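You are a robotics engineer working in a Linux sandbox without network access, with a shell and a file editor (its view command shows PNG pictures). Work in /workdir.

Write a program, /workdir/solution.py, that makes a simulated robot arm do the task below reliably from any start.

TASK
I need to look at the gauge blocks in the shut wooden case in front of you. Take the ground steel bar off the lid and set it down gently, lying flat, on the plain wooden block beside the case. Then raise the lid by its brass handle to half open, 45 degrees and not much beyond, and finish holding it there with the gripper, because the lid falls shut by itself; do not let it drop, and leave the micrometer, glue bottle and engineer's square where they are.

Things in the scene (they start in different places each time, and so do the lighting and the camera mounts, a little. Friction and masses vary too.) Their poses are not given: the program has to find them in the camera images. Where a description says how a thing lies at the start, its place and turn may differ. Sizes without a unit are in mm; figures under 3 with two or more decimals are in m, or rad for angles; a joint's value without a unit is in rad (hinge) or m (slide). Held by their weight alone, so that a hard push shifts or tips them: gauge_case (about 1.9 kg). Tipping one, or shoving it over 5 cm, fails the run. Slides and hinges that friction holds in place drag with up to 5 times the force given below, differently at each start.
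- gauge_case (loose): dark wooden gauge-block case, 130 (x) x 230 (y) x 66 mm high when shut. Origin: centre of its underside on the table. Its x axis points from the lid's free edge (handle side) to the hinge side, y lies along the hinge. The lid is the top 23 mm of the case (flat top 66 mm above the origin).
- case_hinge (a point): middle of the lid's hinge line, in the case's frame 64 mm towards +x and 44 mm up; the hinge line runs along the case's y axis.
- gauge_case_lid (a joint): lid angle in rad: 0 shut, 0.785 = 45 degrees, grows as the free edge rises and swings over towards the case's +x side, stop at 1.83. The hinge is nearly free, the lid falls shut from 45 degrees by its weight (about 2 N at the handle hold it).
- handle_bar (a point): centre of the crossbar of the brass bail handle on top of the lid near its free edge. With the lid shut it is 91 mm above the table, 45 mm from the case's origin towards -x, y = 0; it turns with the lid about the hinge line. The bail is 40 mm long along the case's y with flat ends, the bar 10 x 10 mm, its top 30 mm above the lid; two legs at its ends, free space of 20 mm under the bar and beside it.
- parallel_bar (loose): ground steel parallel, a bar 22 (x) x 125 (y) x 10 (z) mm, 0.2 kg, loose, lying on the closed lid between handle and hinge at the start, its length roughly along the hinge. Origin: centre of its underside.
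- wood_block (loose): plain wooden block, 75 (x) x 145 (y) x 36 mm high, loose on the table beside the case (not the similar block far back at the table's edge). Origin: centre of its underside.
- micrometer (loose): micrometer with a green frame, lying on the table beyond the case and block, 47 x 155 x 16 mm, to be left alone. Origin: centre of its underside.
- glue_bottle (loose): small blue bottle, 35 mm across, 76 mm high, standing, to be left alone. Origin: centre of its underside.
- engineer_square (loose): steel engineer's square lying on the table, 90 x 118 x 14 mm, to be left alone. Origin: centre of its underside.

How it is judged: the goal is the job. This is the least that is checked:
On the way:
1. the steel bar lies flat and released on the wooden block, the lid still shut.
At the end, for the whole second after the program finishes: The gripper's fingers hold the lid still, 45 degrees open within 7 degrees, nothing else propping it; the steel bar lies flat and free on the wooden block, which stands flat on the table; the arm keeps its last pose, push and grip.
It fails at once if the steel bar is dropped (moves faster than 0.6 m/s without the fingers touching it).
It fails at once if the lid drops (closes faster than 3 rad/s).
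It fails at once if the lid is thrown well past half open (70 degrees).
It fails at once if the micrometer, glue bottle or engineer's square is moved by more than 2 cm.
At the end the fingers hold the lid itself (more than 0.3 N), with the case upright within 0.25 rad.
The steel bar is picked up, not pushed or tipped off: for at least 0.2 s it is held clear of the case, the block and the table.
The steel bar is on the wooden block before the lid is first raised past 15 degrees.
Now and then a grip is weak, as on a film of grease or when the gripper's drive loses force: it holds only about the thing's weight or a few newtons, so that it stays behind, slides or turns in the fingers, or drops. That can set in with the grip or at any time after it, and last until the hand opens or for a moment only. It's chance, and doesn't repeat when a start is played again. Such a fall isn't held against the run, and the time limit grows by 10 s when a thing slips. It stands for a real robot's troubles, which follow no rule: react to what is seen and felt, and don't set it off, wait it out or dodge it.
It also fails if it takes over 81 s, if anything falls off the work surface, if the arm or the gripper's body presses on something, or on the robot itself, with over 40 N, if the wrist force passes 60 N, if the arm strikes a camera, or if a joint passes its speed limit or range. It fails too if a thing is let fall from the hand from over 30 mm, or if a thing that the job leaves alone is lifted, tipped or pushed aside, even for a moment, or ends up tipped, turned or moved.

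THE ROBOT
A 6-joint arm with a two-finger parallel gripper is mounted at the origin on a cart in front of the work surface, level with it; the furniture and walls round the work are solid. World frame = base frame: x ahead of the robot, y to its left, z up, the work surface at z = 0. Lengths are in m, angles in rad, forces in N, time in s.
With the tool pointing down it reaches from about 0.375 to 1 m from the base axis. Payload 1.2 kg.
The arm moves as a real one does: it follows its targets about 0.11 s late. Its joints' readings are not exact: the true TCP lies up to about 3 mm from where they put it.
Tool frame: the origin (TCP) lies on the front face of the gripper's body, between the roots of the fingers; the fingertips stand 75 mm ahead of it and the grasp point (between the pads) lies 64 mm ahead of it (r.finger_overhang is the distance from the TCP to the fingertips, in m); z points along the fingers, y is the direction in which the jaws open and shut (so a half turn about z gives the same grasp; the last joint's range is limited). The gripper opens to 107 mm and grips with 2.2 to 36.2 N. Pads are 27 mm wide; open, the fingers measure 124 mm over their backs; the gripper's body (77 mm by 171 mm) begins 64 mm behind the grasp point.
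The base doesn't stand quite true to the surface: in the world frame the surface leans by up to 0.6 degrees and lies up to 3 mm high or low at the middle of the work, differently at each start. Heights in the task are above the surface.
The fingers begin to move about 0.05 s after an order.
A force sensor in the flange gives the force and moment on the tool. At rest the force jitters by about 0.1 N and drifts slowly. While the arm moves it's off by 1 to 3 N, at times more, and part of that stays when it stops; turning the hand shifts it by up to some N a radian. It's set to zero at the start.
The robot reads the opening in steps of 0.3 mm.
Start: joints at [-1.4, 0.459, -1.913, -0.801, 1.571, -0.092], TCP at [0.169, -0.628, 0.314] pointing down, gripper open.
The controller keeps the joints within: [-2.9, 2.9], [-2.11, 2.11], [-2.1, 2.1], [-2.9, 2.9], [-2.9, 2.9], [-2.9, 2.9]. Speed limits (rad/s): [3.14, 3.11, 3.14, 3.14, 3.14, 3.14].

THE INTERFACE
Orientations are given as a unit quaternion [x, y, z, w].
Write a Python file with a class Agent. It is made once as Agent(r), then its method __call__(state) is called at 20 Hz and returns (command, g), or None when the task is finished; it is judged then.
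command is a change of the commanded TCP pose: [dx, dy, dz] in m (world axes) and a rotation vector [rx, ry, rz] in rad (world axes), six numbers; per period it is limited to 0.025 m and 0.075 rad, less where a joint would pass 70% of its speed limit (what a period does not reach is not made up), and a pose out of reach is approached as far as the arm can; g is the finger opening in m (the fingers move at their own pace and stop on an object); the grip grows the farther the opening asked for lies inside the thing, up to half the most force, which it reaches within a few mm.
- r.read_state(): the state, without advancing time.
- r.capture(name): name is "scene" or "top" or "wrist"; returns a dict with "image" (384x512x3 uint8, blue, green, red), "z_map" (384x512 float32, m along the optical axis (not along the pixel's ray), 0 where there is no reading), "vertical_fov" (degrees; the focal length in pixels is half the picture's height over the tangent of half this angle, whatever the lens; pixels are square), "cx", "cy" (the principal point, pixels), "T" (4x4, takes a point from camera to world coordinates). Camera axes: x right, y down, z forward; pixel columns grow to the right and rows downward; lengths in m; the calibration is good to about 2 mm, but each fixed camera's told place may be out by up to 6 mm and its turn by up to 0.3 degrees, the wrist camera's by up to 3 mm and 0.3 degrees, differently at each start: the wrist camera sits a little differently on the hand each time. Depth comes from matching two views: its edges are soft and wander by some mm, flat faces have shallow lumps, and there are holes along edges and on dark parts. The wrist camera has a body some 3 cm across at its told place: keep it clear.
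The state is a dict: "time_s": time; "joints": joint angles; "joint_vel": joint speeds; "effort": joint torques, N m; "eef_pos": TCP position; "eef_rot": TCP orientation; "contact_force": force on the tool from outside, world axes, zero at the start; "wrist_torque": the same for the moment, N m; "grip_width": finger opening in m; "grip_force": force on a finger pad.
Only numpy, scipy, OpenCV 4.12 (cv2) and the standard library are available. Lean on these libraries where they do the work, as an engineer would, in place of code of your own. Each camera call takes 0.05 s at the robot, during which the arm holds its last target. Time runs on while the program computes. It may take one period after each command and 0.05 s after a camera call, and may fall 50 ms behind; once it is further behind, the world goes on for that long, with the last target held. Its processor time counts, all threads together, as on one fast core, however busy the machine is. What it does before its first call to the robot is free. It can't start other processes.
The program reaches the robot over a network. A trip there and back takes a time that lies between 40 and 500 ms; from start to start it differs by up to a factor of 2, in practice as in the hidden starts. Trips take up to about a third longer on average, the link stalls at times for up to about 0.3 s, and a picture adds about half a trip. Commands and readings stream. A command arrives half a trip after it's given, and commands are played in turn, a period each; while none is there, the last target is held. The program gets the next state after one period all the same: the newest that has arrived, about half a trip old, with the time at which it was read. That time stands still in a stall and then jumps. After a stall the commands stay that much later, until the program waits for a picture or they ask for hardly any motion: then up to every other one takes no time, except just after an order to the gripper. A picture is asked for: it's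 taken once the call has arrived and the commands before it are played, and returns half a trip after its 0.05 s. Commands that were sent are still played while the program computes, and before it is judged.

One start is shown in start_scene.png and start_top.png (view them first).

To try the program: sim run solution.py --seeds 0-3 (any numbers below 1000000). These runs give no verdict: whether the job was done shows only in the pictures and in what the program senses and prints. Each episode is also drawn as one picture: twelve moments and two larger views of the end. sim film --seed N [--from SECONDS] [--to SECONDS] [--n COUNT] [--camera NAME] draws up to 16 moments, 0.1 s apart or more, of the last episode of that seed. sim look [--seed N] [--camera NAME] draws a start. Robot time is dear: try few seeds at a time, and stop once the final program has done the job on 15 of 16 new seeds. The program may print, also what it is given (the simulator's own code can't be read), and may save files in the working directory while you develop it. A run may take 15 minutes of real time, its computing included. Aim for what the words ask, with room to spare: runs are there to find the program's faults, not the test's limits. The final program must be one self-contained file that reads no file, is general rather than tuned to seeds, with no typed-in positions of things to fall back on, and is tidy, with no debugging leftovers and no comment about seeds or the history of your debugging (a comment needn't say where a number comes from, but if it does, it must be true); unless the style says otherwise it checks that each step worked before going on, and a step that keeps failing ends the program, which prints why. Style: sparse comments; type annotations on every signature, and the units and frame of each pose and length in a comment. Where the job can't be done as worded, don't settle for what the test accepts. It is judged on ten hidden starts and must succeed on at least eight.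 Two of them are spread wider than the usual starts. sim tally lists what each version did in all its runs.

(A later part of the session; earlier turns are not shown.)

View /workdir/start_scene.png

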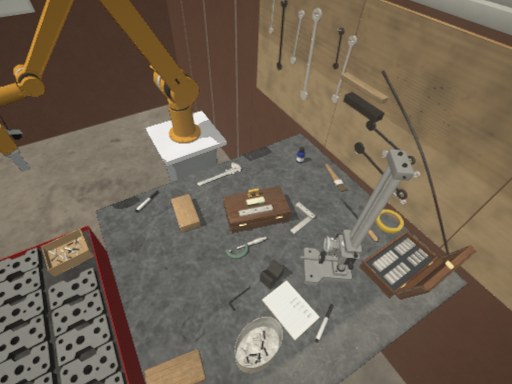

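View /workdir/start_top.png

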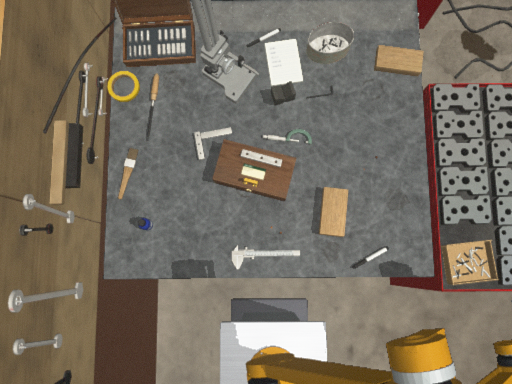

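```bash
cd /workdir; cat > solution.py <<'E'
"""Move the steel bar from the gauge case to the wooden block, then hold the lid half open.

Units are m, rad, s and N. A Pose is a 4x4 matrix from a body's frame to the world (base) frame,
translation in m, unless its comment names another frame.
"""
from __future__ import annotations

from typing import Any, Callable, Generator, Iterator, NamedTuple

import cv2
import numpy as np
from scipy.spatial import cKDTree
from scipy.spatial.transform import Rotation

cv2.setNumThreads(1)

Array = np.ndarray
Pose = np.ndarray
Steps = Generator[Array, None, Any]  # yields one TCP change (m, rad, world axes) per period

# Things: m, each in its own frame, whose origin is the centre of its underside.
CASE_SIZE = np.array([0.130, 0.230, 0.066])
BLOCK_SIZE = np.array([0.075, 0.145, 0.036])
BAR_SIZE = np.array([0.022, 0.125, 0.010])
HINGE = np.array([0.064, 0.0, 0.044])  # m, case frame
HANDLE = np.array([-0.045, 0.0, 0.091])  # m, case frame, lid shut
HANDLE_LENGTH = 0.040  # m, along the case's y
LID_GOAL = np.radians(45.0)

# Hand: m, tool frame.
FINGERTIP = 0.075
PAD_HALF_WIDTH = 0.0135
FINGER_THICKNESS = 0.009
BODY_HALF_SIZE = np.array([0.0385, 0.0855])
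FULL_OPENING = 0.107
SQUEEZE = 0.008

# Arm: m, along each link; fitted to the robot's own joint and TCP readings.
SHOULDER_HEIGHT, SIDE_OFFSET = 0.2636, 0.06
UPPER_ARM, FOREARM, WRIST_LINK, TOOL_LINK = 0.5184, 0.3791, 0.1538, 0.1427
# Tool pose in the frame of joint 6, m.
TOOL_MOUNT = np.array([[0, -1, 0, 0], [0, 0, -1, -TOOL_LINK], [1, 0, 0, 0], [0, 0, 0, 1.0]])
# rad; joint 6 is kept short of its stops so that the camera stays away from the wrist link.
JOINT_LIMITS = np.array([2.9, 2.11, 2.1, 2.9, 2.9, 2.5])

PERIOD = 0.05
TIME_LIMIT = 81.0
ATTEMPTS = 4


class Failure(Exception):
    """The job cannot go on."""


class Retry(Exception):
    """A step did not work, and the hand is clear to try it again."""


# ---------------------------------------------------------------- geometry

def shift(x: float, y: float, z: float) -> Pose:
    # x, y, z: m, in the frame of the pose it is applied to.
    pose = np.eye(4)
    pose[:3, 3] = x, y, z
    return pose


def turn(axis: str, angle: float) -> Pose:
    i, j = {"x": (1, 2), "y": (2, 0), "z": (0, 1)}[axis]
    pose = np.eye(4)
    pose[i, i] = pose[j, j] = np.cos(angle)
    pose[j, i], pose[i, j] = np.sin(angle), -np.sin(angle)
    return pose


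def frame(origin: Array, x_hint: Array, z_axis: Array) -> Pose:
    # origin (m) and both directions: world frame.
    z = z_axis / np.linalg.norm(z_axis)
    x = x_hint - z * (x_hint @ z)
    x = x / np.linalg.norm(x)
    return np.vstack([np.column_stack([x, np.cross(z, x), z, origin]), [0, 0, 0, 1]])


def local(pose: Pose, points: Array) -> Array:
    # points: m, world frame; result: m, the pose's own frame.
    return (points - pose[:3, 3]) @ pose[:3, :3]


def difference(start: Pose, end: Pose) -> Array:
    # Translation (m) and rotation vector (rad), world axes.
    rotation = Rotation.from_matrix(end[:3, :3] @ start[:3, :3].T)
    return np.r_[end[:3, 3] - start[:3, 3], rotation.as_rotvec()]


def raised(pose: Pose, height: float) -> Pose:
    # height: m, along the world's z.
    return shift(0, 0, height) @ pose


def lid_pose(case: Pose, angle: float) -> Pose:
    # The case's frame as carried along by the lid.
    return case @ shift(*HINGE) @ turn("y", angle) @ shift(*-HINGE)


def wrap(angle: float) -> float:
    return (angle + np.pi) % (2 * np.pi) - np.pi


# ---------------------------------------------------------------- kinematics

def wrist_pose(q: Array) -> Pose:
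    return (turn("z", q[0]) @ shift(0, SIDE_OFFSET, SHOULDER_HEIGHT)
            @ turn("y", q[1]) @ shift(0, 0, UPPER_ARM)
            @ turn("y", -q[2]) @ shift(0, 0, FOREARM) @ turn("y", q[3]))


def forward(q: Array) -> Pose:
    return wrist_pose(q) @ shift(0, 0, WRIST_LINK) @ turn("z", q[4]) @ turn("y", -q[5]) @ TOOL_MOUNT


def inverse(tcp: Pose, branch: float) -> Array | None:
    """Joints for a TCP pose; branch is the sign of joint 5 (+1 reaches far, -1 near)."""
    x, y, _ = centre = tcp[:3, 3] - TOOL_LINK * tcp[:3, 2]  # m, world
    q1 = np.arctan2(y, x) - np.arcsin(min(SIDE_OFFSET / np.hypot(x, y), 1.0))
    swing = turn("z", q1)
    axis, centre = local(swing, tcp[:3, 2]), local(swing, centre)
    q5 = branch * np.arccos(np.clip(-axis[1], -1, 1))
    pitch = np.arctan2(-branch * axis[2], branch * axis[0])
    out = centre[0] - WRIST_LINK * np.sin(pitch)  # out, up: m from the shoulder, arm's plane
    up = centre[2] - WRIST_LINK * np.cos(pitch) - SHOULDER_HEIGHT
    cosine = (out**2 + up**2 - UPPER_ARM**2 - FOREARM**2) / (2 * UPPER_ARM * FOREARM)
    if abs(cosine) > 0.93:
        return None
    bend = np.arccos(cosine)
    q2 = np.arctan2(out, up) - np.arctan2(FOREARM * np.sin(bend), UPPER_ARM + FOREARM * cosine)
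    last = (swing @ turn("y", pitch) @ turn("z", q5))[:3, :3].T @ tcp[:3, :3] @ TOOL_MOUNT[:3, :3].T
    q = np.array([q1, q2, -bend, wrap(pitch - q2 - bend), q5, -np.arctan2(last[0, 2], last[0, 0])])
    return q if np.all(np.abs(q) < JOINT_LIMITS - 0.005) else None


def transit_path(start: Array, end: Array) -> Array:
    """A joint path along which the wrist's height changes evenly instead of sagging."""
    path = np.linspace(start, end, 20)
    heights = np.linspace(wrist_pose(start)[2, 3], wrist_pose(end)[2, 3], len(path))  # m, world
    for q, height in zip(path, heights):
        x, y, z = wrist_pose(q)[:3, 3]
        q[[1, 3]] += np.array([-1, 1]) * (height - z) / np.hypot(x, y)
    return path


def fold_posture(q: Array) -> Array:
    """High, drawn in and pointing down, on the same wrist branch as q."""
    branch = np.sign(q[4])
    shoulder, elbow = 0.46, -1.91
    pitch = np.pi - branch * np.pi / 2
    return np.array([min(q[0], 0.0), shoulder, elbow, pitch - shoulder + elbow, branch * np.pi / 2, q[5]])


def fold_path(start: Array, end: Array) -> Array:
    """A change of wrist branch; joints 4 and 6 pause while joint 5 crosses the singularity."""
    even = np.linspace(0, 1, 61)
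    pausing = even + np.sin(2 * np.pi * even) / (2 * np.pi)
    return start + (end - start) * np.column_stack([even, even, even, pausing, even, pausing])


# ---------------------------------------------------------------- perception

class Face(NamedTuple):
    pose: Pose  # world; origin at the centre, y along the long side, z the normal
    size: Array  # m, short and long side
    mask: Array


class View:
    """One picture with its point cloud."""

    def __init__(self, shot: dict[str, Any], correction: Array) -> None:
        # correction: m, world frame, added to the camera's told place.
        depth = np.where(shot["z_map"] > 0, shot["z_map"], np.nan)
        focal = depth.shape[0] / 2 / np.tan(np.radians(shot["vertical_fov"]) / 2)
        v, u = np.indices(depth.shape)
        rays = np.dstack([(u - shot["cx"]) / focal, (v - shot["cy"]) / focal, np.ones(depth.shape)])
        self.rays = rays @ shot["T"][:3, :3].T
        self.eye = shot["T"][:3, 3] + correction  # m, world
        self.points = self.eye + self.rays * depth[..., None]  # m, world
        self.saturation = cv2.cvtColor(cv2.blur(shot["image"], (3, 3)), cv2.COLOR_BGR2HSV)[..., 1]

    def faces(self, mask: Array, speck: int) -> Iterator[Face]:
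        """The main plane and outline of each blob of the mask wider than speck pixels."""
        blobs = cv2.morphologyEx(mask.astype(np.uint8), cv2.MORPH_CLOSE, np.ones((3, 3), np.uint8))
        cv2.drawContours(blobs, outlines(blobs), -1, 1, cv2.FILLED)
        disc = cv2.getStructuringElement(cv2.MORPH_ELLIPSE, (speck, speck))
        for outline in outlines(cv2.morphologyEx(blobs, cv2.MORPH_OPEN, disc)):
            if cv2.contourArea(outline) < 150:
                continue
            inside = cv2.drawContours(np.zeros_like(blobs), [outline], -1, 1, cv2.FILLED)
            core = self.points[(cv2.erode(inside, disc) > 0) & mask]
            if len(core) < 30:
                continue
            plane = fit_plane(core)
            rays = self.rays[outline[:, 0, 1], outline[:, 0, 0]]
            reach = -local(plane, self.eye)[2] / (rays @ plane[:3, 2])
            rim = local(plane, self.eye + rays * reach[:, None])[:, :2]  # m, plane frame
            m = cv2.moments(rim.astype(np.float32))
            if m["m00"] == 0:
                continue
            spread, axes = np.linalg.eigh([[m["mu20"], m["mu11"]], [m["mu11"], m["mu02"]]])
            pose = (plane @ shift(m["m10"] / m["m00"], m["m01"] / m["m00"], 0)
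                    @ turn("z", np.arctan2(axes[1, 0], axes[0, 0])))
            yield Face(pose, np.sqrt(12 * np.abs(spread) / m["m00"]), inside > 0)


def outlines(mask: Array) -> tuple[Array, ...]:
    return cv2.findContours(mask, cv2.RETR_EXTERNAL, cv2.CHAIN_APPROX_NONE)[0]


def fit_plane(points: Array) -> Pose:
    # points: m, world. The pose's z is the upward normal of the plane that most of them lie in.
    points = points[::max(1, len(points) // 3000)]
    basis = np.column_stack([points[:, :2], np.ones(len(points))])
    error = np.abs(points[:, 2] - np.median(points[:, 2]))
    for _ in range(6):
        near = error <= 3 * np.median(error)
        slope = np.linalg.lstsq(basis[near], points[near, 2], rcond=None)[0]
        error = np.abs(points[:, 2] - basis @ slope)
    return frame(points[near].mean(axis=0), np.array([1.0, 0, 0]), np.r_[-slope[:2], 1.0])


def find_table(view: View) -> Pose:
    level = view.points[np.abs(view.points[..., 2]) < 0.02]
    if len(level) < 1000:
        raise Retry("the work surface is not in view")
    return fit_plane(level)


def find_boxes(view: View, size: Array, tolerance: float) -> list[Pose]:
    # size, tolerance: m, box frame. Poses of the undersides, best match first.
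    table = find_table(view)
    height = local(table, view.points)[..., 2]
    found = []
    for face in view.faces((height > size[2] - 0.012) & (height < 1.55 * size[2]), 7):
        misfit = np.abs(face.size - size[:2]).max()
        if misfit < tolerance and abs(local(table, face.pose[:3, 3])[2] - size[2]) < 0.008:
            top = frame(face.pose[:3, 3], face.pose[:3, 0], table[:3, 2])
            found.append((misfit, top @ shift(0, 0, -size[2])))
    return [pose for _, pose in sorted(found, key=lambda match: match[0])]


def nearest(poses: list[Pose], to: Pose) -> Pose:
    return min(poses, key=lambda pose: np.linalg.norm(pose[:3, 3] - to[:3, 3]))


def find_case(view: View) -> Pose:
    """The shut case, with its x axis settled by the side that the handle is on."""
    for box in find_boxes(view, CASE_SIZE, 0.015):
        for case in (box, box @ turn("z", np.pi)):
            offset = np.abs(local(case, view.points) - HANDLE)  # m, case axes
            if np.all(offset < [0.008, 0.022, 0.009], axis=-1).sum() > 60:
                return case
    raise Retry("the shut case and its handle were not recognised")


def find_bar(view: View, case: Pose, block: Pose) -> Face | None:
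    """The upper face of the steel bar, be it on the lid, the block or the table."""
    height = local(find_table(view), view.points)[..., 2]  # m above the table
    mask = (height > 0.005) & (height < 0.125) & (view.saturation < 80)
    for box, size in ((case, CASE_SIZE), (block, BLOCK_SIZE)):
        points = local(box, view.points)
        over = np.all(np.abs(points[..., :2]) < size[:2] / 2, axis=-1)
        mask &= ~(over & (points[..., 2] < size[2] + 0.005))
    faces = [face for face in view.faces(mask, 5)
             if 0.006 < face.size[0] < 0.032 and abs(face.size[1] - BAR_SIZE[1]) < 0.014]
    return min(faces, key=lambda face: np.abs(face.size - BAR_SIZE[:2]).sum(), default=None)


def camera_error(view: View, tcp: Pose, opening: float) -> Array:
    # How far the fingers are seen from where they are: m, tool x and y. opening: m.
    points = local(tcp, view.points).reshape(-1, 3)
    x, y, z = points.T
    x, y, _ = points[(np.abs(x) < 0.025) & (np.abs(np.abs(y) - opening / 2) < 0.02)
                     & (np.abs(z - 0.05) < 0.015)].T
    pads = [y[(np.abs(x) < 0.006) & (side * y > 0)] for side in (1, -1)]
    if min(map(len, pads)) < 20:
        return np.zeros(2)
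    middle = (np.median(pads[0]) + np.median(pads[1])) / 2
    flanks = x[np.abs(np.abs(y - middle) - opening / 2 - 0.005) < 0.002]
    ahead = np.median(flanks) - PAD_HALF_WIDTH if len(flanks) > 20 else 0.0
    return np.clip([ahead, middle], -0.005, 0.005)


def held_bar(view: View, tcp: Pose) -> Pose | None:
    # The gripped bar's upper face in the tool frame (m), axes as the tool's for a square grip.
    points = local(tcp, view.points[view.saturation < 80])
    x, y, z = points.T
    x, _, z = points[(np.abs(y) < 0.006) & (x > 0.018) & (np.hypot(x, z - 0.066) < 0.11)
                     & (z > 0.03) & (z < 0.1)].T
    close = x < 0.04
    if close.sum() < 60:
        return None
    slope, depth = np.polyfit(x[close], z[close], 1)
    end = np.percentile(x[close | (np.abs(z - depth - slope * x) < 0.003)], 99) * np.hypot(1, slope)
    return shift(0, 0, depth) @ turn("y", -np.arctan(slope)) @ shift(end - BAR_SIZE[1] / 2, 0, 0)


def lid_angle(view: View, case: Pose, tcp: Pose) -> float | None:
    points = view.points[local(tcp, view.points)[..., 2] > 0.04]
    x, y, z = (local(case, points) - HINGE).T  # m from the hinge, case axes
    radius = np.hypot(x, z)
    swept = (np.abs(np.abs(y) - 0.08) < 0.025) & (np.abs(radius - 0.095) < 0.025)
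    angles = np.arctan2(z[swept], -x[swept]) - np.arcsin((CASE_SIZE[2] - HINGE[2]) / radius[swept])
    angles = angles[angles > -0.08]
    return float(np.median(angles)) if len(angles) > 200 else None


def hand_fits(points: Array, tcp: Pose, opening: float) -> bool:
    # points: m, world; opening: m. True if the fingers and body can come down to this pose.
    x, y, z = local(tcp, points).T
    x, y = np.abs(x), np.abs(y)
    fingers = ((x < PAD_HALF_WIDTH + 0.003) & (y > opening / 2 - 0.002)
               & (y < opening / 2 + FINGER_THICKNESS + 0.002) & (z < FINGERTIP - 0.005))
    body = (x < BODY_HALF_SIZE[0] + 0.004) & (y < BODY_HALF_SIZE[1] + 0.004) & (z < 0.004)
    return np.count_nonzero(fingers | body) < 12


# ---------------------------------------------------------------- motion

class Option(NamedTuple):
    cost: float
    poses: list[Pose]  # TCP poses, world, that must all be in reach; the arm goes to the first


class Arm:
    """Plans in joint space and streams the result as TCP changes."""

    def __init__(self, robot: Any) -> None:
        self.robot = robot
        self.state = robot.read_state()
        self.q = np.array(self.state["joints"])  # commanded joints
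        self.opening = FULL_OPENING  # m, commanded
        self.camera_error = np.zeros(3)  # m, tool frame
        self.camera_place = np.zeros(3)  # m, tool frame
        self.obstacles = cKDTree(np.empty((0, 3)))  # m, world

    @property
    def target(self) -> Pose:
        return forward(self.q)

    @property
    def pose(self) -> Pose:
        pose = shift(*self.state["eef_pos"])
        pose[:3, :3] = Rotation.from_quat(self.state["eef_rot"]).as_matrix()
        return pose

    @property
    def force(self) -> Array:
        return np.array(self.state["contact_force"])

    @property
    def time(self) -> float:
        return self.state["time_s"]

    def capture(self, camera: str) -> View:
        shot = self.robot.capture(camera)
        self.state = self.robot.read_state()
        return View(shot, -self.pose[:3, :3] @ self.camera_error if camera == "wrist" else np.zeros(3))

    def calibrate(self) -> None:
        view = self.capture("wrist")
        self.camera_place = local(self.pose, view.eye)
        self.camera_error[:2] = camera_error(view, self.pose, self.state["grip_width"])

    def look(self) -> Steps:
        yield from self.wait(0.3)
        view = self.capture("wrist")
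        yield from self.settle()
        return view

    def wait(self, duration: float, until: Callable[[], bool] | None = None) -> Steps:
        for _ in range(round(duration / PERIOD)):
            if until and until():
                return True
            yield np.zeros(6)
        return False

    def arrived(self) -> bool:
        error = difference(self.pose, self.target)
        return np.linalg.norm(error[:3]) < 0.0005 and np.linalg.norm(error[3:]) < 0.004

    def settle(self) -> Steps:
        """Wait for the arm in free space, and make up any motion that the controller left out."""
        goal = self.q
        for _ in range(3):
            if (yield from self.wait(1.8, self.arrived)):
                return
            self.q = np.array(self.state["joints"])
            yield from self.follow(np.linspace(self.q, goal, 10), 0.05)
        raise Failure("the arm does not reach its target")

    def step(self, q: Array) -> Array:
        change = difference(self.target, forward(q))
        self.q = q
        return change

    def solve(self, tcp: Pose) -> Array:
        q = inverse(tcp, np.sign(self.q[4]))
        if q is None:
            raise Failure(f"the pose at {tcp[:3, 3].round(3)} is out of reach")
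        return q

    def follow(self, path: Array, speed: float, stop: Callable[[], bool] | None = None) -> Steps:
        # speed: m/s of the TCP. Returns False if stop() cut the move short.
        poses = [forward(q) for q in path]
        changes = np.array([difference(a, b) for a, b in zip(poses, poses[1:])])
        durations = np.max([np.linalg.norm(changes[:, :3], axis=1) / speed,
                            np.linalg.norm(changes[:, 3:], axis=1) / 1.3,
                            np.abs(np.diff(path, axis=0)).max(axis=1) / 1.5], axis=0)
        times = np.r_[0, np.cumsum(durations + 1e-9)]
        if times[-1] < 1e-3:
            return True
        pace = np.convolve(np.ones(int(np.ceil(times[-1] / PERIOD))), np.hanning(11)[1:-1])
        progress, brake = 0.0, 1.0
        for stride in pace / pace.sum() * times[-1]:
            if brake < 1 or (stop and stop()):
                brake -= 0.25
            if brake <= 0:
                break
            progress += stride * brake
            yield self.step(np.array([np.interp(progress, times, joint) for joint in path.T]))
        return brake == 1

    def straight(self, tcp: Pose, speed: float, stop: Callable[[], bool] | None = None) -> Steps:
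        start = self.target
        change = difference(start, tcp)
        path = [self.q]
        for share in np.linspace(0, 1, 12)[1:]:
            pose = shift(*(start[:3, 3] + share * change[:3]))
            pose[:3, :3] = Rotation.from_rotvec(share * change[3:]).as_matrix() @ start[:3, :3]
            path.append(self.solve(pose))
        return (yield from self.follow(np.array(path), speed, stop))

    def approach(self, tcp: Pose) -> Steps:
        """Move straight to a pose; back out and return False if something is in the way."""
        start, rest = self.target, self.force

        def blocked() -> bool:
            return np.linalg.norm(self.force - rest) > 14

        if (yield from self.straight(tcp, 0.07, blocked)):
            yield from self.wait(1.8, lambda: self.arrived() or blocked())
            if not blocked():
                yield from self.settle()
                return True
        yield from self.straight(start, 0.07)
        return False

    def choose(self, options: list[Option]) -> tuple[int, Array]:
        """The option that is handiest and best clear of limits and furniture, and its first joints."""
        ranked = []
        for branch in (1.0, -1.0):
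            for index, option in enumerate(options):
                joints = [inverse(pose, branch) for pose in option.poses]
                if any(q is None for q in joints):
                    continue
                margin = (JOINT_LIMITS - np.abs(joints)).min()
                bulk = [wrist_pose(q)[:3, 3] for q in joints]  # m, world
                bulk += [(pose @ shift(0, y, -0.03))[:3, 3] for pose in option.poses for y in (-0.05, 0.05)]
                room = self.obstacles.query(bulk, k=[5], distance_upper_bound=0.1)[0].min()  # m
                cost = (option.cost + 0.3 * np.abs(joints[0] - self.q).max() + 5 * (branch > 0)
                        + 20 * max(0.15 - margin, 0) + 10 * (margin < 0.02) + 500 * max(0.075 - room, 0))
                ranked.append((cost, index, joints[0]))
        if not ranked:
            raise Failure("the next step is out of the arm's reach")
        return min(ranked, key=lambda entry: entry[0])[1:]

    def travel(self, goal: Array, speed: float = 0.35, stop: Callable[[], bool] | None = None) -> Steps:
        paths = [transit_path(self.q, goal)]
        if goal[4] * self.q[4] < 0:
            before, after = fold_posture(self.q), fold_posture(goal)
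            paths = [transit_path(self.q, before), fold_path(before, after), transit_path(after, goal)]
        for path in paths:
            if not (yield from self.follow(path, speed, stop)):
                return False
        return True

    def touch_down(self, depth: float) -> Steps:
        # Creep down by up to depth (m, world z) to a contact. The target never leads the measured
        # pose by more than `lead` (m), which bounds the force however slow the link is.
        lead, stride = 0.0013, 0.0002
        floor = self.target[2, 3] - depth
        rest, pressed = self.force[2], set()
        for _ in range(round(12 / PERIOD)):
            ahead = self.pose[2, 3] - self.target[2, 3]
            pressed = pressed | {self.time} if self.force[2] - rest > 2.8 else set()
            if len(pressed) >= 3:
                yield self.step(self.solve(raised(self.target, ahead)))
                return True
            if self.pose[2, 3] < floor:
                break
            yield self.step(self.solve(raised(self.target, -np.clip(lead - ahead, 0, stride))))
        return False

    def holds(self, width: float) -> bool:
        # width: m, between the pads.
        return abs(self.state["grip_width"] - width) < 0.004

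    def grip(self, width: float) -> Steps:
        # width: m, of the thing between the pads. Returns whether it is held firmly.
        self.opening = width - SQUEEZE
        firm = yield from self.wait(2.2, lambda: self.holds(width) and self.state["grip_force"] > 12)
        yield from self.wait(0.15)
        return firm

    def release(self, opening: float) -> Steps:
        # opening: m, between the pads.
        self.opening = opening
        if not (yield from self.wait(3.0, lambda: self.state["grip_width"] > opening - 0.003)):
            raise Failure("the gripper does not open")


# ---------------------------------------------------------------- the job

class Agent:
    def __init__(self, r: Any) -> None:
        self.arm = Arm(r)
        self.case: Pose  # world, centre of the underside
        self.block: Pose  # world, centre of the underside
        self.bar_spot: Pose | None = None  # world, where the bar last left the hand
        self.sighting: tuple[View, Face] | None = None
        self.height_checked = False
        self.steps = self.run()

    def __call__(self, state: dict[str, Any]) -> tuple[Array, float] | None:
        self.arm.state = state
        command = next(self.steps, None)
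        return None if command is None else (command, self.arm.opening)

    def say(self, message: str) -> None:
        print(f"[{self.arm.time:4.1f} s] {message}")

    def run(self) -> Steps:
        try:
            self.arm.calibrate()
            yield from self.attempt("finding the case and the block", self.survey)
            yield from self.attempt("moving the bar", self.move_bar)
            yield from self.attempt("raising the lid", self.raise_lid)
        except Failure as failure:
            self.say(f"stopped: {failure}")

    def attempt(self, name: str, step: Callable[[], Steps]) -> Steps:
        for _ in range(ATTEMPTS):
            try:
                return (yield from step())
            except Retry as trouble:
                reason = str(trouble)
                self.say(f"{name}: {reason}")
        raise Failure(f"{name} failed {ATTEMPTS} times, last because {reason}")

    def inspect(self, thing: Pose, size: Array) -> Steps:
        # Look straight down on a box of this size (m, its own frame), clear of the open fingers.
        options = []
        for yaw in np.linspace(0, 2 * np.pi, 24, endpoint=False):
            half = (abs(np.cos(yaw)) * size[0] + abs(np.sin(yaw)) * size[1]) / 2 + 0.025  # m, tool x
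            height = max(size[2] + half / np.tan(np.radians(20)), 0.3)  # m, camera above the table
            tcp = (thing @ shift(0, 0, height) @ turn("z", yaw) @ turn("x", np.pi)
                   @ shift(*-self.arm.camera_place))
            options.append(Option(15 * height, [tcp]))
        self.arm.opening = FULL_OPENING
        yield from self.arm.travel(self.arm.choose(options)[1])
        return (yield from self.arm.look())

    def locate(self, camera: str) -> bool:
        view = self.arm.capture(camera)
        blocks = find_boxes(view, BLOCK_SIZE, 0.025)
        cases = find_boxes(view, CASE_SIZE, 0.03)
        if not cases or not blocks:
            return False
        self.case = cases[0]
        # The look-alike block lies far back, the right one about level with the case.
        self.block = min(blocks, key=lambda block: np.hypot(*((block - self.case)[:2, 3] * [1, 0.3])))
        tall = view.points[(view.points[..., 2] > 0.14) & (view.points[..., 0] > 0.35)]
        self.arm.obstacles = cKDTree(tall[::2])
        return True

    def survey(self) -> Steps:
        if not (self.locate("top") or self.locate("scene")):
            raise Retry("the fixed cameras do not show both of them")
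        view = yield from self.inspect(self.block, BLOCK_SIZE)
        blocks = find_boxes(view, BLOCK_SIZE, 0.015)
        if not blocks:
            raise Retry("the wrist camera does not confirm the block")
        self.block = nearest(blocks, self.block)
        view = yield from self.inspect(self.case, CASE_SIZE)
        self.case = find_case(view)
        self.sight_bar(view)

    def sight_bar(self, view: View) -> Face | None:
        bar = find_bar(view, self.case, self.block)
        self.sighting = None if bar is None else (view, bar)
        return bar

    def search_bar(self) -> Steps:
        places = [(self.case, CASE_SIZE), (self.block, CASE_SIZE)]
        if self.bar_spot is not None:
            places = [(self.bar_spot, np.array([side, side, 0.0])) for side in (0.18, 0.3)] + places
        for place, size in places:
            if self.sighting is None:
                self.sight_bar((yield from self.inspect(place, size)))
        if self.sighting is None:
            raise Retry("the steel bar was not found")
        sighting, self.sighting = self.sighting, None
        return sighting

    def overhead(self, tcp: Pose) -> Pose:
        """The pose above this one at which the fingertips, and the bar, clear the handle."""
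        return raised(tcp, max(self.case[2, 3] + HANDLE[2] + 0.022 + FINGERTIP - tcp[2, 3], 0.02))

    def move_bar(self) -> Steps:
        view, bar = yield from self.search_bar()
        yield from self.pick_bar(view, bar)
        yield from self.place_bar()
        view = yield from self.inspect(self.block, BLOCK_SIZE)
        self.block = nearest(find_boxes(view, BLOCK_SIZE, 0.008) or [self.block], self.block)
        bar = self.sight_bar(view)
        if bar is None:
            raise Retry("the bar is not seen on the block")
        top = BLOCK_SIZE[2] + BAR_SIZE[2]  # m, block frame
        ends = np.array([local(self.block, (bar.pose @ shift(0, y, 0))[:3, 3]) for y in (-0.055, 0.055)])
        if np.any(np.abs(ends - [0, 0, top]) > [*BLOCK_SIZE[:2] / 2 - 0.005, 0.003]):
            raise Retry("the bar does not lie flat within the block")
        self.say(f"the bar lies flat on the block, {np.hypot(*ends.mean(axis=0)[:2]) * 1e3:.0f} mm off centre")

    def plan_pick(self, view: View, bar: Face) -> tuple[list[Pose], float]:
        # TCP poses with the fingertips level with the bar's underside, and the opening (m).
        beside = cv2.dilate(bar.mask.astype(np.uint8), np.ones((5, 5), np.uint8)) == 0
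        others = view.points[beside & (view.points[..., 2] < 0.12)]
        for along in (0.0, 0.01, -0.01, 0.02, -0.02, 0.03, -0.03):  # m from the bar's middle
            grasps = [bar.pose @ shift(0, along, FINGERTIP - BAR_SIZE[2]) @ turn("z", yaw) @ turn("x", np.pi)
                      for yaw in (np.pi / 2, -np.pi / 2)]
            for opening in (0.042, 0.032):
                if hand_fits(others, grasps[0], opening):
                    return grasps, opening
        raise Retry("there is no room for the fingers beside the bar")

    def pick_bar(self, view: View, bar: Face) -> Steps:
        arm = self.arm
        # The narrow face gives a poor normal, so it is taken from the table unless the bar leans.
        up, along = self.case[:3, 2], bar.pose[:3, 1]
        level = abs(along @ up) < 0.04
        bar = bar._replace(pose=frame(bar.pose[:3, 3], np.cross(along, up),
                                      up if level else up - along * (along @ up)))
        grasps, opening = self.plan_pick(view, bar)
        index, joints = arm.choose([Option(0.0, [self.overhead(grasp), grasp]) for grasp in grasps])
        grasp = grasps[index]
        arm.opening = opening
        yield from arm.travel(joints)
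        if level and not self.height_checked:
            grasp = yield from self.check_height(grasp)
        if not (yield from arm.approach(raised(grasp, 0.001))):
            raise Retry("the fingers met something on the way to the bar")
        self.bar_spot = shift(*grasp[:2, 3], 0)
        if not (yield from arm.grip(BAR_SIZE[0])):
            yield from arm.release(opening)
            yield from arm.straight(self.overhead(grasp), 0.12)
            raise Retry("no firm grip on the bar")
        yield from self.carry(arm.straight(self.overhead(grasp), 0.06, self.bar_lost))

    def check_height(self, grasp: Pose) -> Steps:
        """Feel for the surface beside the bar, and correct all that the camera measured by it."""
        arm = self.arm
        if (yield from arm.approach(raised(grasp, 0.005))) and (yield from arm.touch_down(0.011)):
            error = grasp[2, 3] - arm.target[2, 3]  # m, world z
            arm.camera_error[2] -= error
            self.case, self.block = raised(self.case, -error), raised(self.block, -error)
            self.height_checked = True
            return raised(grasp, -error)
        yield from arm.straight(self.overhead(grasp), 0.12)
        raise Retry("the lid was not felt where it was seen")

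    def bar_lost(self) -> bool:
        held = self.arm.holds(BAR_SIZE[0])
        if held:
            self.bar_spot = shift(*self.arm.pose[:2, 3], 0)
        return not held

    def carry(self, motion: Steps) -> Steps:
        result = yield from motion
        if self.bar_lost():
            yield from self.arm.release(0.036)
            yield from self.arm.straight(self.overhead(raised(self.arm.target, -0.02)), 0.12)
            raise Retry("the bar slipped out of the fingers")
        return result

    def place_bar(self) -> Steps:
        arm = self.arm
        # Where the bar's upper face is to be: world, axes as the tool's.
        seats = [self.block @ shift(0, 0, BLOCK_SIZE[2] + BAR_SIZE[2]) @ turn("z", yaw) @ turn("x", np.pi)
                 for yaw in (np.pi / 2, -np.pi / 2)]
        places = [seat @ shift(0, 0, BAR_SIZE[2] - FINGERTIP) for seat in seats]
        index, joints = arm.choose([Option(0.0, [self.overhead(place), place]) for place in places])
        place = places[index]
        yield from self.carry(arm.travel(joints, 0.22, self.bar_lost))
        yield from self.carry(arm.straight(raised(place, 0.035), 0.1, self.bar_lost))
        view = yield from self.carry(arm.look())
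        in_hand = held_bar(view, arm.pose)
        if in_hand is not None:
            place = seats[index] @ np.linalg.inv(in_hand)
        if (yield from self.carry(arm.approach(raised(place, 0.004)))):
            if (yield from self.carry(arm.touch_down(0.014))):
                yield from arm.release(0.04)
                yield from arm.straight(self.overhead(places[index]), 0.15)
                return
        raise Failure("the block was not felt where it was seen, so the bar is not let go")

    def grasp_handle(self) -> Steps:
        # Pinch the bail's flat ends. Returns the TCP pose in the lid's frame (m).
        arm = self.arm
        grasps, options = [], []
        for lean in np.radians(np.arange(-45, 11, 5)):
            past = (0.018 - PAD_HALF_WIDTH * abs(np.sin(lean))) / np.cos(lean)  # m, tips beyond the bar
            for yaw in (0.0, np.pi):
                grasp = (shift(*HANDLE) @ turn("y", lean) @ turn("z", yaw) @ turn("x", np.pi)
                         @ shift(0, 0, past - FINGERTIP))
                arc = [lid_pose(self.case, angle) @ grasp for angle in np.linspace(0, LID_GOAL + 0.08, 4)]
                grasps.append(grasp)
                options.append(Option(2 * abs(lean + LID_GOAL / 2), [raised(arc[0], 0.045), *arc]))
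        index, joints = arm.choose(options)
        above, around = options[index].poses[:2]
        arm.opening = HANDLE_LENGTH + 0.022
        yield from arm.travel(joints)
        if not (yield from arm.approach(around)):
            raise Retry("the fingers met something on the way to the handle")
        if not (yield from arm.grip(HANDLE_LENGTH)):
            yield from arm.release(HANDLE_LENGTH + 0.022)
            yield from arm.straight(above, 0.12)
            raise Retry("no firm grip on the handle")
        return grasps[index]

    def handle_lost(self) -> bool:
        return not self.arm.holds(HANDLE_LENGTH)

    def swing(self, grasp: Pose, start: float, end: float) -> Steps:
        # grasp: TCP pose in the lid's frame (m); start, end: rad about the hinge.
        path = [self.arm.solve(lid_pose(self.case, angle) @ grasp) for angle in np.linspace(start, end, 25)]
        yield from self.arm.follow(np.array(path), 0.06, self.handle_lost)

    def measure_lid(self) -> Steps:
        for _ in range(ATTEMPTS):
            yield from self.arm.wait(0.3)
            view = self.arm.capture("wrist")
            angle = 0.0 if self.handle_lost() else lid_angle(view, self.case, self.arm.pose)
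            if angle is not None:
                return angle
        raise Failure("the lid's angle cannot be seen")

    def raise_lid(self) -> Steps:
        arm = self.arm
        self.case = find_case((yield from self.inspect(self.case, CASE_SIZE)))
        grasp = yield from self.grasp_handle()
        yield from self.swing(grasp, 0.0, LID_GOAL)
        first = yield from self.measure_lid()
        angle = yield from self.measure_lid()
        steady = abs(angle - first) < np.radians(0.5) and arm.state["grip_force"] > 10
        if steady and abs(angle - LID_GOAL) < np.radians(3):
            self.say(f"holding the lid at {np.degrees(angle):.1f} degrees")
            return
        reason = "the handle slipped out of the fingers"
        if not self.handle_lost():
            reason = f"the grip is giving way, with the lid at {np.degrees(angle):.1f} degrees"
            yield from self.swing(grasp, LID_GOAL, max(LID_GOAL - angle, 0.0))
        yield from arm.release(HANDLE_LENGTH + 0.022)
        yield from arm.straight(raised(arm.target, 0.035), 0.12)
        raise Retry(reason)
E
cat > mkdev.sh <<'E'
# builds dev.py = solution.py + recording
cp solution.py dev.py; cat >> dev.py <<'P'

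import pickle
_A=Agent
class _R:
    def __init__(s,r): s.r=r; s.shots=[]
    def read_state(s): return s.r.read_state()
    def capture(s,n):
        c=s.r.capture(n); s.shots.append((n,c,s.r.read_state())); return c
class Agent(_A):
    def __init__(s,r):
        s.rr=_R(r); s.log=[]; super().__init__(s.rr)
    def __call__(s,st):
        try: o=super().__call__(st)
        except Exception:
            import traceback; print(traceback.format_exc()); o=None
        g=s.steps; ph=[]
        while g is not None and hasattr(g,'gi_code'): ph.append(g.gi_code.co_name); g=g.gi_yieldfrom
        s.log.append((st,s.arm.q.copy(),s.arm.opening,'/'.join(ph[2:])))
        if o is None:
            k=int(abs(s.rr.shots[1][1]['T'][0,3])*1e7%100000)
            pickle.dump(dict(log=s.log,shots=s.rr.shots,case=s.case,block=s.block,err=s.arm.camera_error),open('/workdir/data/r_%d.pkl'%k,'wb'))
            print('rec',k,'cap %.2f'%(s.rr.shots[0][2]['time_s']),'err',(s.arm.camera_error*1e3).round(1),'case',s.case[:2,3].round(3),'block',s.block[:2,3].round(3),'F',st['contact_force'].round(1),'grip %.1f'%st['grip_force'])
        return o
P
E
sh mkdev.sh; time sim run dev.py --seeds 0-2
```

```text
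seed 0: ran (39.45 s, 0.16 s of it while the program computed)
  peaks (forces smoothed over 0.04 s; joint_speed as a share of its limit): {'wrist_N': 9.35, 'joint_speed': 0.45}
  printed:
    [28.4 s] the bar lies flat on the block, 1 mm off centre
    [38.0 s] holding the lid at 45.1 degrees
    rec 61450 cap 0.27 err [-2.1  0.1 -0.8] case [0.508 0.059] block [ 0.55  -0.183] F [  2.6 -11.5  -8.3] grip 18.1
seed 1: ran (47.59 s, 0.11 s of it while the program computed)
  peaks (forces smoothed over 0.04 s; joint_speed as a share of its limit): {'wrist_N': 7.87, 'joint_speed': 0.42}
  printed:
    [32.2 s] the bar lies flat on the block, 1 mm off centre
    [46.2 s] holding the lid at 45.3 degrees
    rec 77891 cap 0.28 err [-1.6 -2.9 -0.2] case [ 0.617 -0.168] block [0.608 0.198] F [-0.7  8.7  0.7] grip 18.2
seed 2: ran (42.78 s, 0.1 s of it while the program computed)
  peaks (forces smoothed over 0.04 s; joint_speed as a share of its limit): {'wrist_N': 9.21, 'joint_speed': 0.47}
  printed:
    [31.1 s] the bar lies flat on the block, 1 mm off centre
    [41.4 s] holding the lid at 44.9 degrees
    rec 93138 cap 0.25 err [-2.6 -0.5  0.3] case [0.552 0.234] block [ 0.616 -0.165] F [-0.1  0.2 -8.9] grip 18.1
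seed 0 drawn, picture: /workdir/pics/film_8_0.png
seed 1 drawn, picture: /workdir/pics/film_8_1.png
seed 2 drawn, picture: /workdir/pics/film_8_2.png
3 run

real	0m39.660s
user	0m0.025s
sys	0m0.024s
```

View /workdir/pics/film_8_0.png

View /workdir/pics/film_8_1.png

```bash
cd /workdir; cat > tl.py <<'E'
import pickle,sys,numpy as np
from solution import *
np.set_printoptions(precision=2,suppress=True,linewidth=220)
d=pickle.load(open('data/r_%s.pkl'%sys.argv[1],'rb'));last=None
a,b,k=map(float,sys.argv[2:5]) if len(sys.argv)>2 else (0,999,0)
for i,(st,q,g,ph) in enumerate(d['log']):
    if a<=st['time_s']<=b and (ph!=last or (k and i%k==0)):print('%.2f'%st['time_s'],(st['eef_pos']*1e3).round(1),st['joints'],st['contact_force'].round(1),'w%.1f f%.1f'%(st['grip_width']*1e3,st['grip_force']),ph)
    last=ph
E
python3 tl.py 77891; python3 tl.py 61450 32 40 4
```

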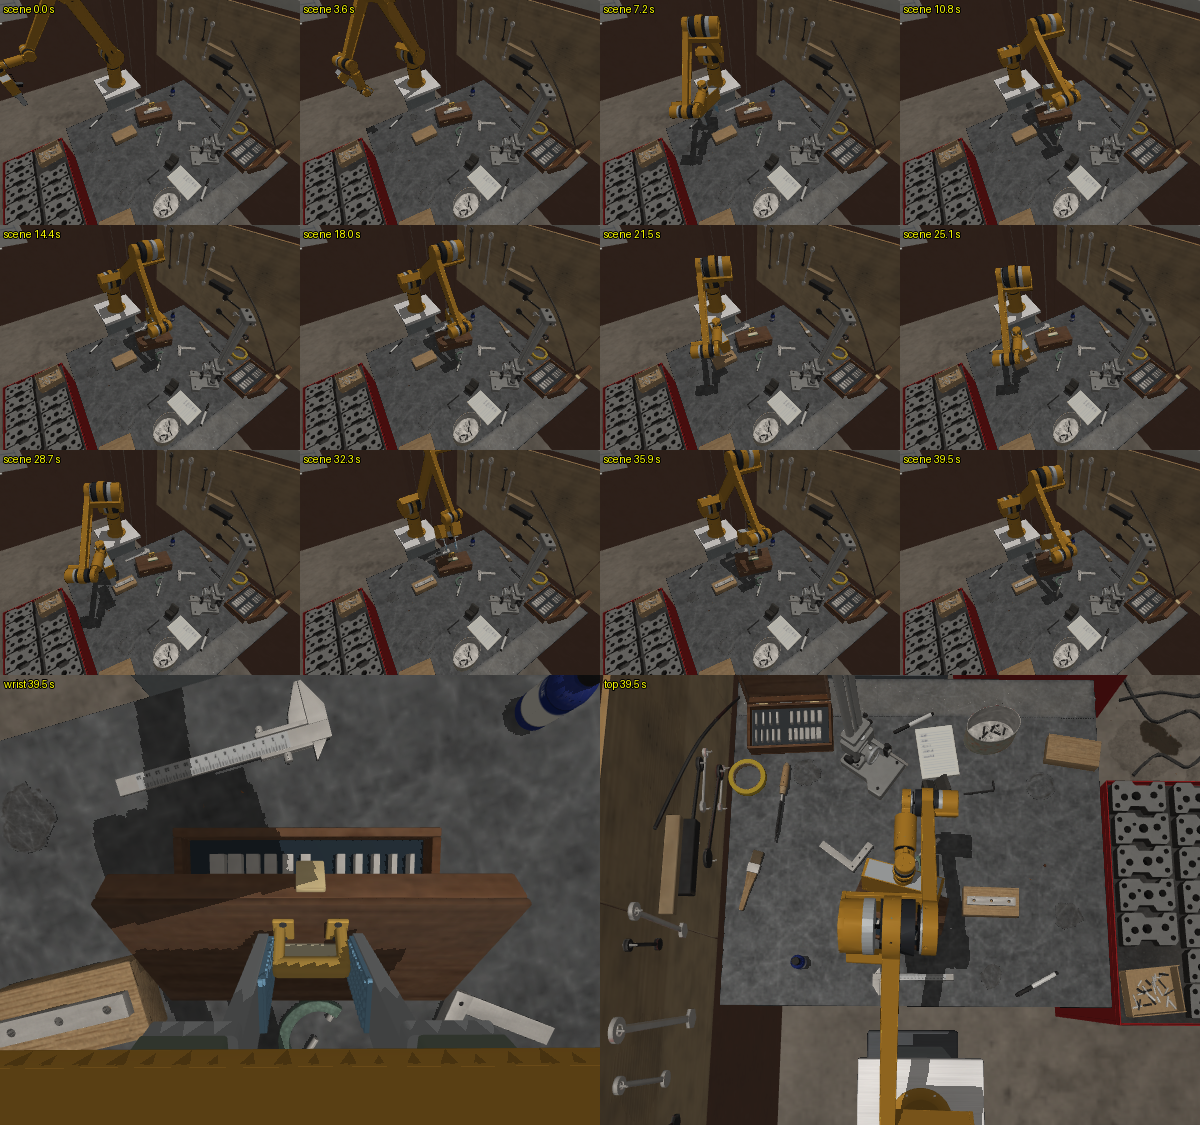

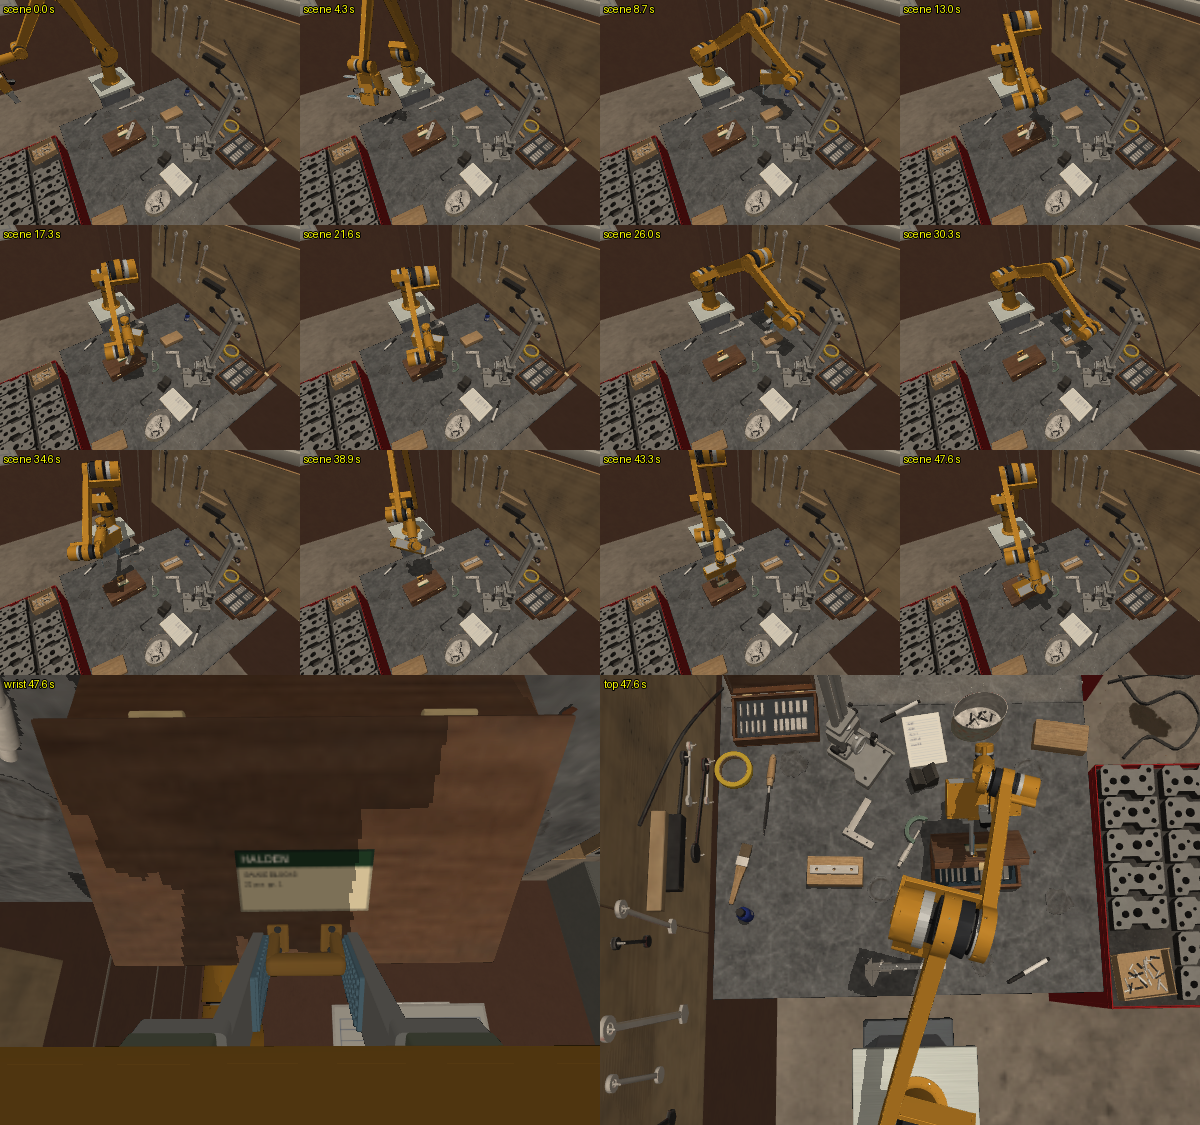

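```text
0.00 [ 168.8 -627.6  313.5] [-1.4   0.46 -1.91 -0.8   1.57 -0.09] [0. 0. 0.] w106.8 f0.0 survey/inspect/travel/follow
8.10 [503.6 176.9 242.6] [ 0.22  0.83 -1.39  2.5  -1.57 -2.29] [0.6 1.9 0.7] w106.8 f0.0 survey/inspect/look/wait
8.44 [538.8 236.4 213.4] [ 0.31  0.96 -1.2   2.57 -1.58 -2.29] [ 1.3  3.1 -1.1] w106.8 f0.0 survey/inspect/look/settle/wait
9.43 [540.4 237.7 215.7] [ 0.31  0.96 -1.19  2.57 -1.58 -2.29] [ 0.8  2.5 -0.1] w106.8 f0.0 survey/inspect/travel/follow
14.02 [ 552.8 -166.4  298.5] [-0.4   0.85 -1.18  2.7  -1.57  2.15] [ 0.4  5.2 -0.7] w106.8 f0.0 survey/inspect/look/wait
14.35 [ 545.3 -186.7  303. ] [-0.43  0.84 -1.18  2.7  -1.57  2.38] [0.6 4.7 0.3] w106.8 f0.0 move_bar/pick_bar/travel/follow
16.79 [ 610.8 -132.8  203.1] [-0.31  1.03 -1.04  2.64 -1.57  0.7 ] [-4.6  4.7  0.1] w42.0 f0.0 move_bar/pick_bar/check_height/approach/straight/follow
17.84 [ 617.4 -124.4  156.4] [-0.29  1.1  -1.04  2.59 -1.56  0.49] [-4.   4.9  0.7] w42.0 f0.0 move_bar/pick_bar/check_height/approach/wait
18.08 [ 617.3 -124.4  147.2] [-0.29  1.11 -1.04  2.57 -1.56  0.49] [-4.5  4.2  0. ] w42.0 f0.0 move_bar/pick_bar/check_height/touch_down
20.57 [ 617.4 -124.4  141.5] [-0.29  1.12 -1.04  2.57 -1.56  0.49] [-4.   2.9  6.2] w42.0 f3.2 move_bar/pick_bar/approach/straight/follow
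21.04 [ 617.4 -124.4  141.5] [-0.29  1.12 -1.04  2.57 -1.56  0.49] [-3.9  2.8  6.5] w42.0 f3.2 move_bar/pick_bar/approach/wait
21.69 [ 617.3 -124.4  142.2] [-0.29  1.11 -1.04  2.57 -1.56  0.49] [-4.8  3.9  0.4] w42.0 f0.0 move_bar/pick_bar/grip/wait
22.27 [ 617.3 -124.4  142.6] [-0.29  1.11 -1.04  2.57 -1.56  0.49] [-4.2  3.5 -0.5] w21.9 f18.1 move_bar/pick_bar/carry/straight/follow
23.44 [ 617.4 -124.4  176.1] [-0.29  1.07 -1.03  2.61 -1.56  0.49] [-4.3  4.5 -3. ] w21.9 f18.1 move_bar/place_bar/carry/travel/follow
25.38 [620.2 159.  190.2] [ 0.16  1.08 -0.98  2.66 -1.57  1.65] [-3.9  5.9 -2.4] w21.9 f18.1 move_bar/place_bar/carry/straight/follow
26.18 [610.1 199.  169.6] [ 0.22  1.1  -0.98  2.63 -1.57  1.81] [-2.4  6.2 -2.6] w21.9 f18.1 move_bar/place_bar/carry/look/wait
26.55 [609.9 198.9 147.6] [ 0.22  1.13 -0.99  2.6  -1.57  1.81] [-2.8  5.2 -2.6] w21.9 f18.1 move_bar/place_bar/carry/approach/straight/follow
27.86 [609.8 198.4 131.8] [ 0.22  1.14 -0.99  2.57 -1.59  1.81] [-2.4  6.4 -2. ] w21.9 f18.1 move_bar/place_bar/carry/approach/wait
28.20 [609.8 197.  116.6] [ 0.21  1.16 -1.    2.55 -1.61  1.8 ] [-2.2  6.1 -2.5] w21.9 f18.1 move_bar/place_bar/carry/touch_down
29.46 [609.9 197.1 114.4] [ 0.21  1.16 -1.    2.54 -1.61  1.8 ] [-2.1  6.9  1.8] w21.9 f18.1 move_bar/place_bar/release/wait
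29.94 [609.9 197.1 113.5] [ 0.21  1.16 -1.    2.54 -1.61  1.8 ] [-2.6  5.8  0.2] w38.6 f0.0 move_bar/place_bar/straight/follow
30.78 [610.1 198.1 158.3] [ 0.22  1.11 -0.99  2.61 -1.59  1.81] [-4.   5.2  0.9] w40.0 f0.0 move_bar/inspect/travel/follow
31.49 [613.6 164.3 205.1] [ 0.17  1.05 -1.    2.67 -1.57  1.76] [-2.9  6.8 -0.8] w104.8 f0.0 move_bar/inspect/look/wait
31.77 [615.3 125.5 223.6] [ 0.11  1.02 -1.02  2.68 -1.57  1.7 ] [-2.5  5.2 -0.3] w106.8 f0.0 raise_lid/inspect/travel/follow
33.62 [ 575.5 -142.3  292.8] [-0.34  0.88 -1.12  2.72 -1.56  2.28] [0.3 5.9 0.8] w106.8 f0.0 raise_lid/inspect/look/wait
33.93 [ 551.9 -192.7  308.2] [-0.44  0.85 -1.14  2.73 -1.56  2.4 ] [0.4 4.3 0.8] w106.8 f0.0 raise_lid/grasp_handle/travel/follow
40.40 [ 619.7 -173.2  289.4] [-0.36  0.49 -1.94 -0.82  1.55 -0.39] [1.9 3.5 1.4] w61.9 f0.0 raise_lid/grasp_handle/approach/straight/follow
41.46 [ 583.7 -168.2  169.3] [-0.36  0.65 -2.04 -0.95  1.5  -0.39] [1.  3.9 1.6] w61.9 f0.0 raise_lid/grasp_handle/approach/wait
41.85 [ 583.6 -168.1  150.9] [-0.36  0.68 -2.05 -1.    1.5  -0.39] [ 1.5  3.8 -0.4] w61.9 f0.0 raise_lid/grasp_handle/grip/wait
42.44 [ 583.8 -167.5  150.8] [-0.36  0.68 -2.05 -1.    1.5  -0.39] [1.7 5.5 0.8] w39.7 f18.1 raise_lid/swing/follow
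44.73 [ 676.  -164.8  189.4] [-0.28  0.84 -1.32  0.28  1.33 -0.19] [ 0.8  7.7 -2.4] w39.7 f18.2 raise_lid/measure_lid/wait
45.80 [ 687.  -164.6  189.4] [-0.27  0.89 -1.22  0.41  1.32 -0.17] [-0.7  8.7  0.7] w39.7 f18.2 
32.03 [434.6  79.7 193.4] [ 0.11  0.56 -1.96  1.63 -1.37  0.3 ] [ 1.2 -6.9  2.5] w61.9 f0.0 raise_lid/grasp_handle/approach/straight/follow
32.21 [431.3  79.8 192.1] [ 0.11  0.55 -1.98  1.6  -1.36  0.31] [ 2.1 -7.4  2.4] w61.9 f0.0 raise_lid/grasp_handle/approach/straight/follow
32.43 [430.   79.7 189.3] [ 0.12  0.56 -1.98  1.59 -1.36  0.31] [ 2.  -7.6  2.2] w61.9 f0.0 raise_lid/grasp_handle/approach/straight/follow
32.58 [429.9  79.8 182.5] [ 0.12  0.57 -1.99  1.57 -1.36  0.31] [ 2.2 -7.4  2.8] w61.9 f0.0 raise_lid/grasp_handle/approach/straight/follow
32.82 [429.6  79.8 166.3] [ 0.12  0.6  -2.    1.53 -1.36  0.31] [ 1.5 -7.5  3.2] w61.9 f0.0 raise_lid/grasp_handle/approach/straight/follow
32.88 [429.6  79.8 161.7] [ 0.12  0.61 -2.    1.52 -1.36  0.31] [ 2.1 -7.6  2.7] w61.9 f0.0 raise_lid/grasp_handle/approach/wait
33.01 [429.6  79.8 153.7] [ 0.12  0.62 -2.01  1.5  -1.36  0.31] [ 1.7 -7.1  2.6] w61.9 f0.0 raise_lid/grasp_handle/approach/wait
33.22 [429.5  79.8 146.5] [ 0.12  0.64 -2.01  1.49 -1.36  0.31] [ 2.6 -7.2  2.8] w61.9 f0.0 raise_lid/grasp_handle/grip/wait
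33.42 [429.7  79.8 146.2] [ 0.12  0.64 -2.01  1.49 -1.36  0.31] [ 2.4 -7.3  2.6] w61.9 f0.0 raise_lid/grasp_handle/grip/wait
33.58 [429.7  79.8 146.2] [ 0.12  0.64 -2.01  1.48 -1.36  0.31] [ 2.2 -7.1  2.9] w58.5 f0.0 raise_lid/grasp_handle/grip/wait
33.81 [429.9  80.5 146.1] [ 0.12  0.64 -2.01  1.48 -1.36  0.31] [ 3.1 -4.8  1. ] w39.7 f18.1 raise_lid/grasp_handle/grip/wait
33.86 [429.9  80.5 146.1] [ 0.12  0.64 -2.01  1.48 -1.36  0.31] [ 3.1 -4.8  0.6] w39.7 f18.1 raise_lid/swing/follow
34.02 [429.9  80.5 146.1] [ 0.12  0.64 -2.01  1.48 -1.36  0.31] [ 3.3 -4.   0. ] w39.7 f18.1 raise_lid/swing/follow
34.19 [429.9  80.6 146.1] [ 0.12  0.64 -2.01  1.48 -1.36  0.31] [ 4.  -3.5 -0.1] w39.7 f18.1 raise_lid/swing/follow
34.39 [430.   80.3 147. ] [ 0.12  0.64 -2.01  1.49 -1.36  0.31] [ 5.1 -6.  -1.8] w39.7 f18.1 raise_lid/swing/follow
34.62 [435.1  78.8 154.3] [ 0.1   0.64 -1.97  1.58 -1.38  0.31] [ 4.  -4.9 -1.5] w39.7 f18.1 raise_lid/swing/follow
34.80 [439.4  77.7 159.9] [ 0.1   0.65 -1.93  1.64 -1.4   0.31] [ 4.7 -5.1 -2.4] w39.7 f18.1 raise_lid/swing/follow
35.01 [447.1  75.6 168.9] [ 0.08  0.66 -1.88  1.75 -1.42  0.3 ] [ 4.3 -5.2 -3.2] w39.7 f18.1 raise_lid/swing/follow
35.14 [452.5  74.2 174.5] [ 0.07  0.67 -1.84  1.82 -1.44  0.3 ] [ 5.1 -6.2 -3.1] w39.7 f18.1 raise_lid/swing/follow
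35.42 [464.8  70.8 185.5] [ 0.05  0.7  -1.76  1.96 -1.48  0.29] [ 4.2 -7.2 -3.4] w39.7 f18.2 raise_lid/swing/follow
35.60 [472.9  68.7 191.7] [ 0.04  0.72 -1.7   2.05 -1.5   0.29] [ 3.8 -6.4 -3.8] w39.7 f18.2 raise_lid/swing/follow
35.80 [482.5  66.1 198.2] [ 0.03  0.75 -1.64  2.15 -1.52  0.28] [ 3.7 -6.4 -4.2] w39.7 f18.2 raise_lid/swing/follow
36.03 [494.3  62.9 204.9] [ 0.02  0.79 -1.57  2.26 -1.54  0.27] [ 4.  -7.  -3.4] w39.7 f18.2 raise_lid/swing/follow
36.22 [503.9  60.4 209.4] [ 0.    0.82 -1.51  2.35 -1.56  0.26] [ 3.5 -7.4 -4.9] w39.7 f18.2 raise_lid/swing/follow
36.43 [515.5  57.2 214. ] [-0.01  0.86 -1.44  2.45 -1.57  0.25] [ 2.5 -7.4 -5.3] w39.7 f18.2 raise_lid/swing/follow
36.58 [523.8  55.  216.6] [-0.01  0.88 -1.4   2.52 -1.59  0.24] [ 3.1 -7.2 -4.4] w39.7 f18.2 raise_lid/measure_lid/wait
36.63 [526.5  54.3 217.4] [-0.02  0.89 -1.38  2.54 -1.59  0.24] [ 2.1 -7.3 -4.8] w39.7 f18.2 raise_lid/measure_lid/wait
36.82 [534.5  52.1 219.2] [-0.02  0.92 -1.33  2.61 -1.6   0.23] [ 2.6 -7.5 -1.3] w39.7 f18.2 raise_lid/measure_lid/wait
37.46 [537.6  51.4 220.1] [-0.03  0.93 -1.32  2.63 -1.61  0.23] [  2.7 -11.4  -7.7] w39.7 f18.2 raise_lid/measure_lid/wait
37.61 [537.6  51.5 220.2] [-0.03  0.93 -1.32  2.63 -1.61  0.23] [  2.6 -11.5  -8.3] w39.7 f18.1
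```

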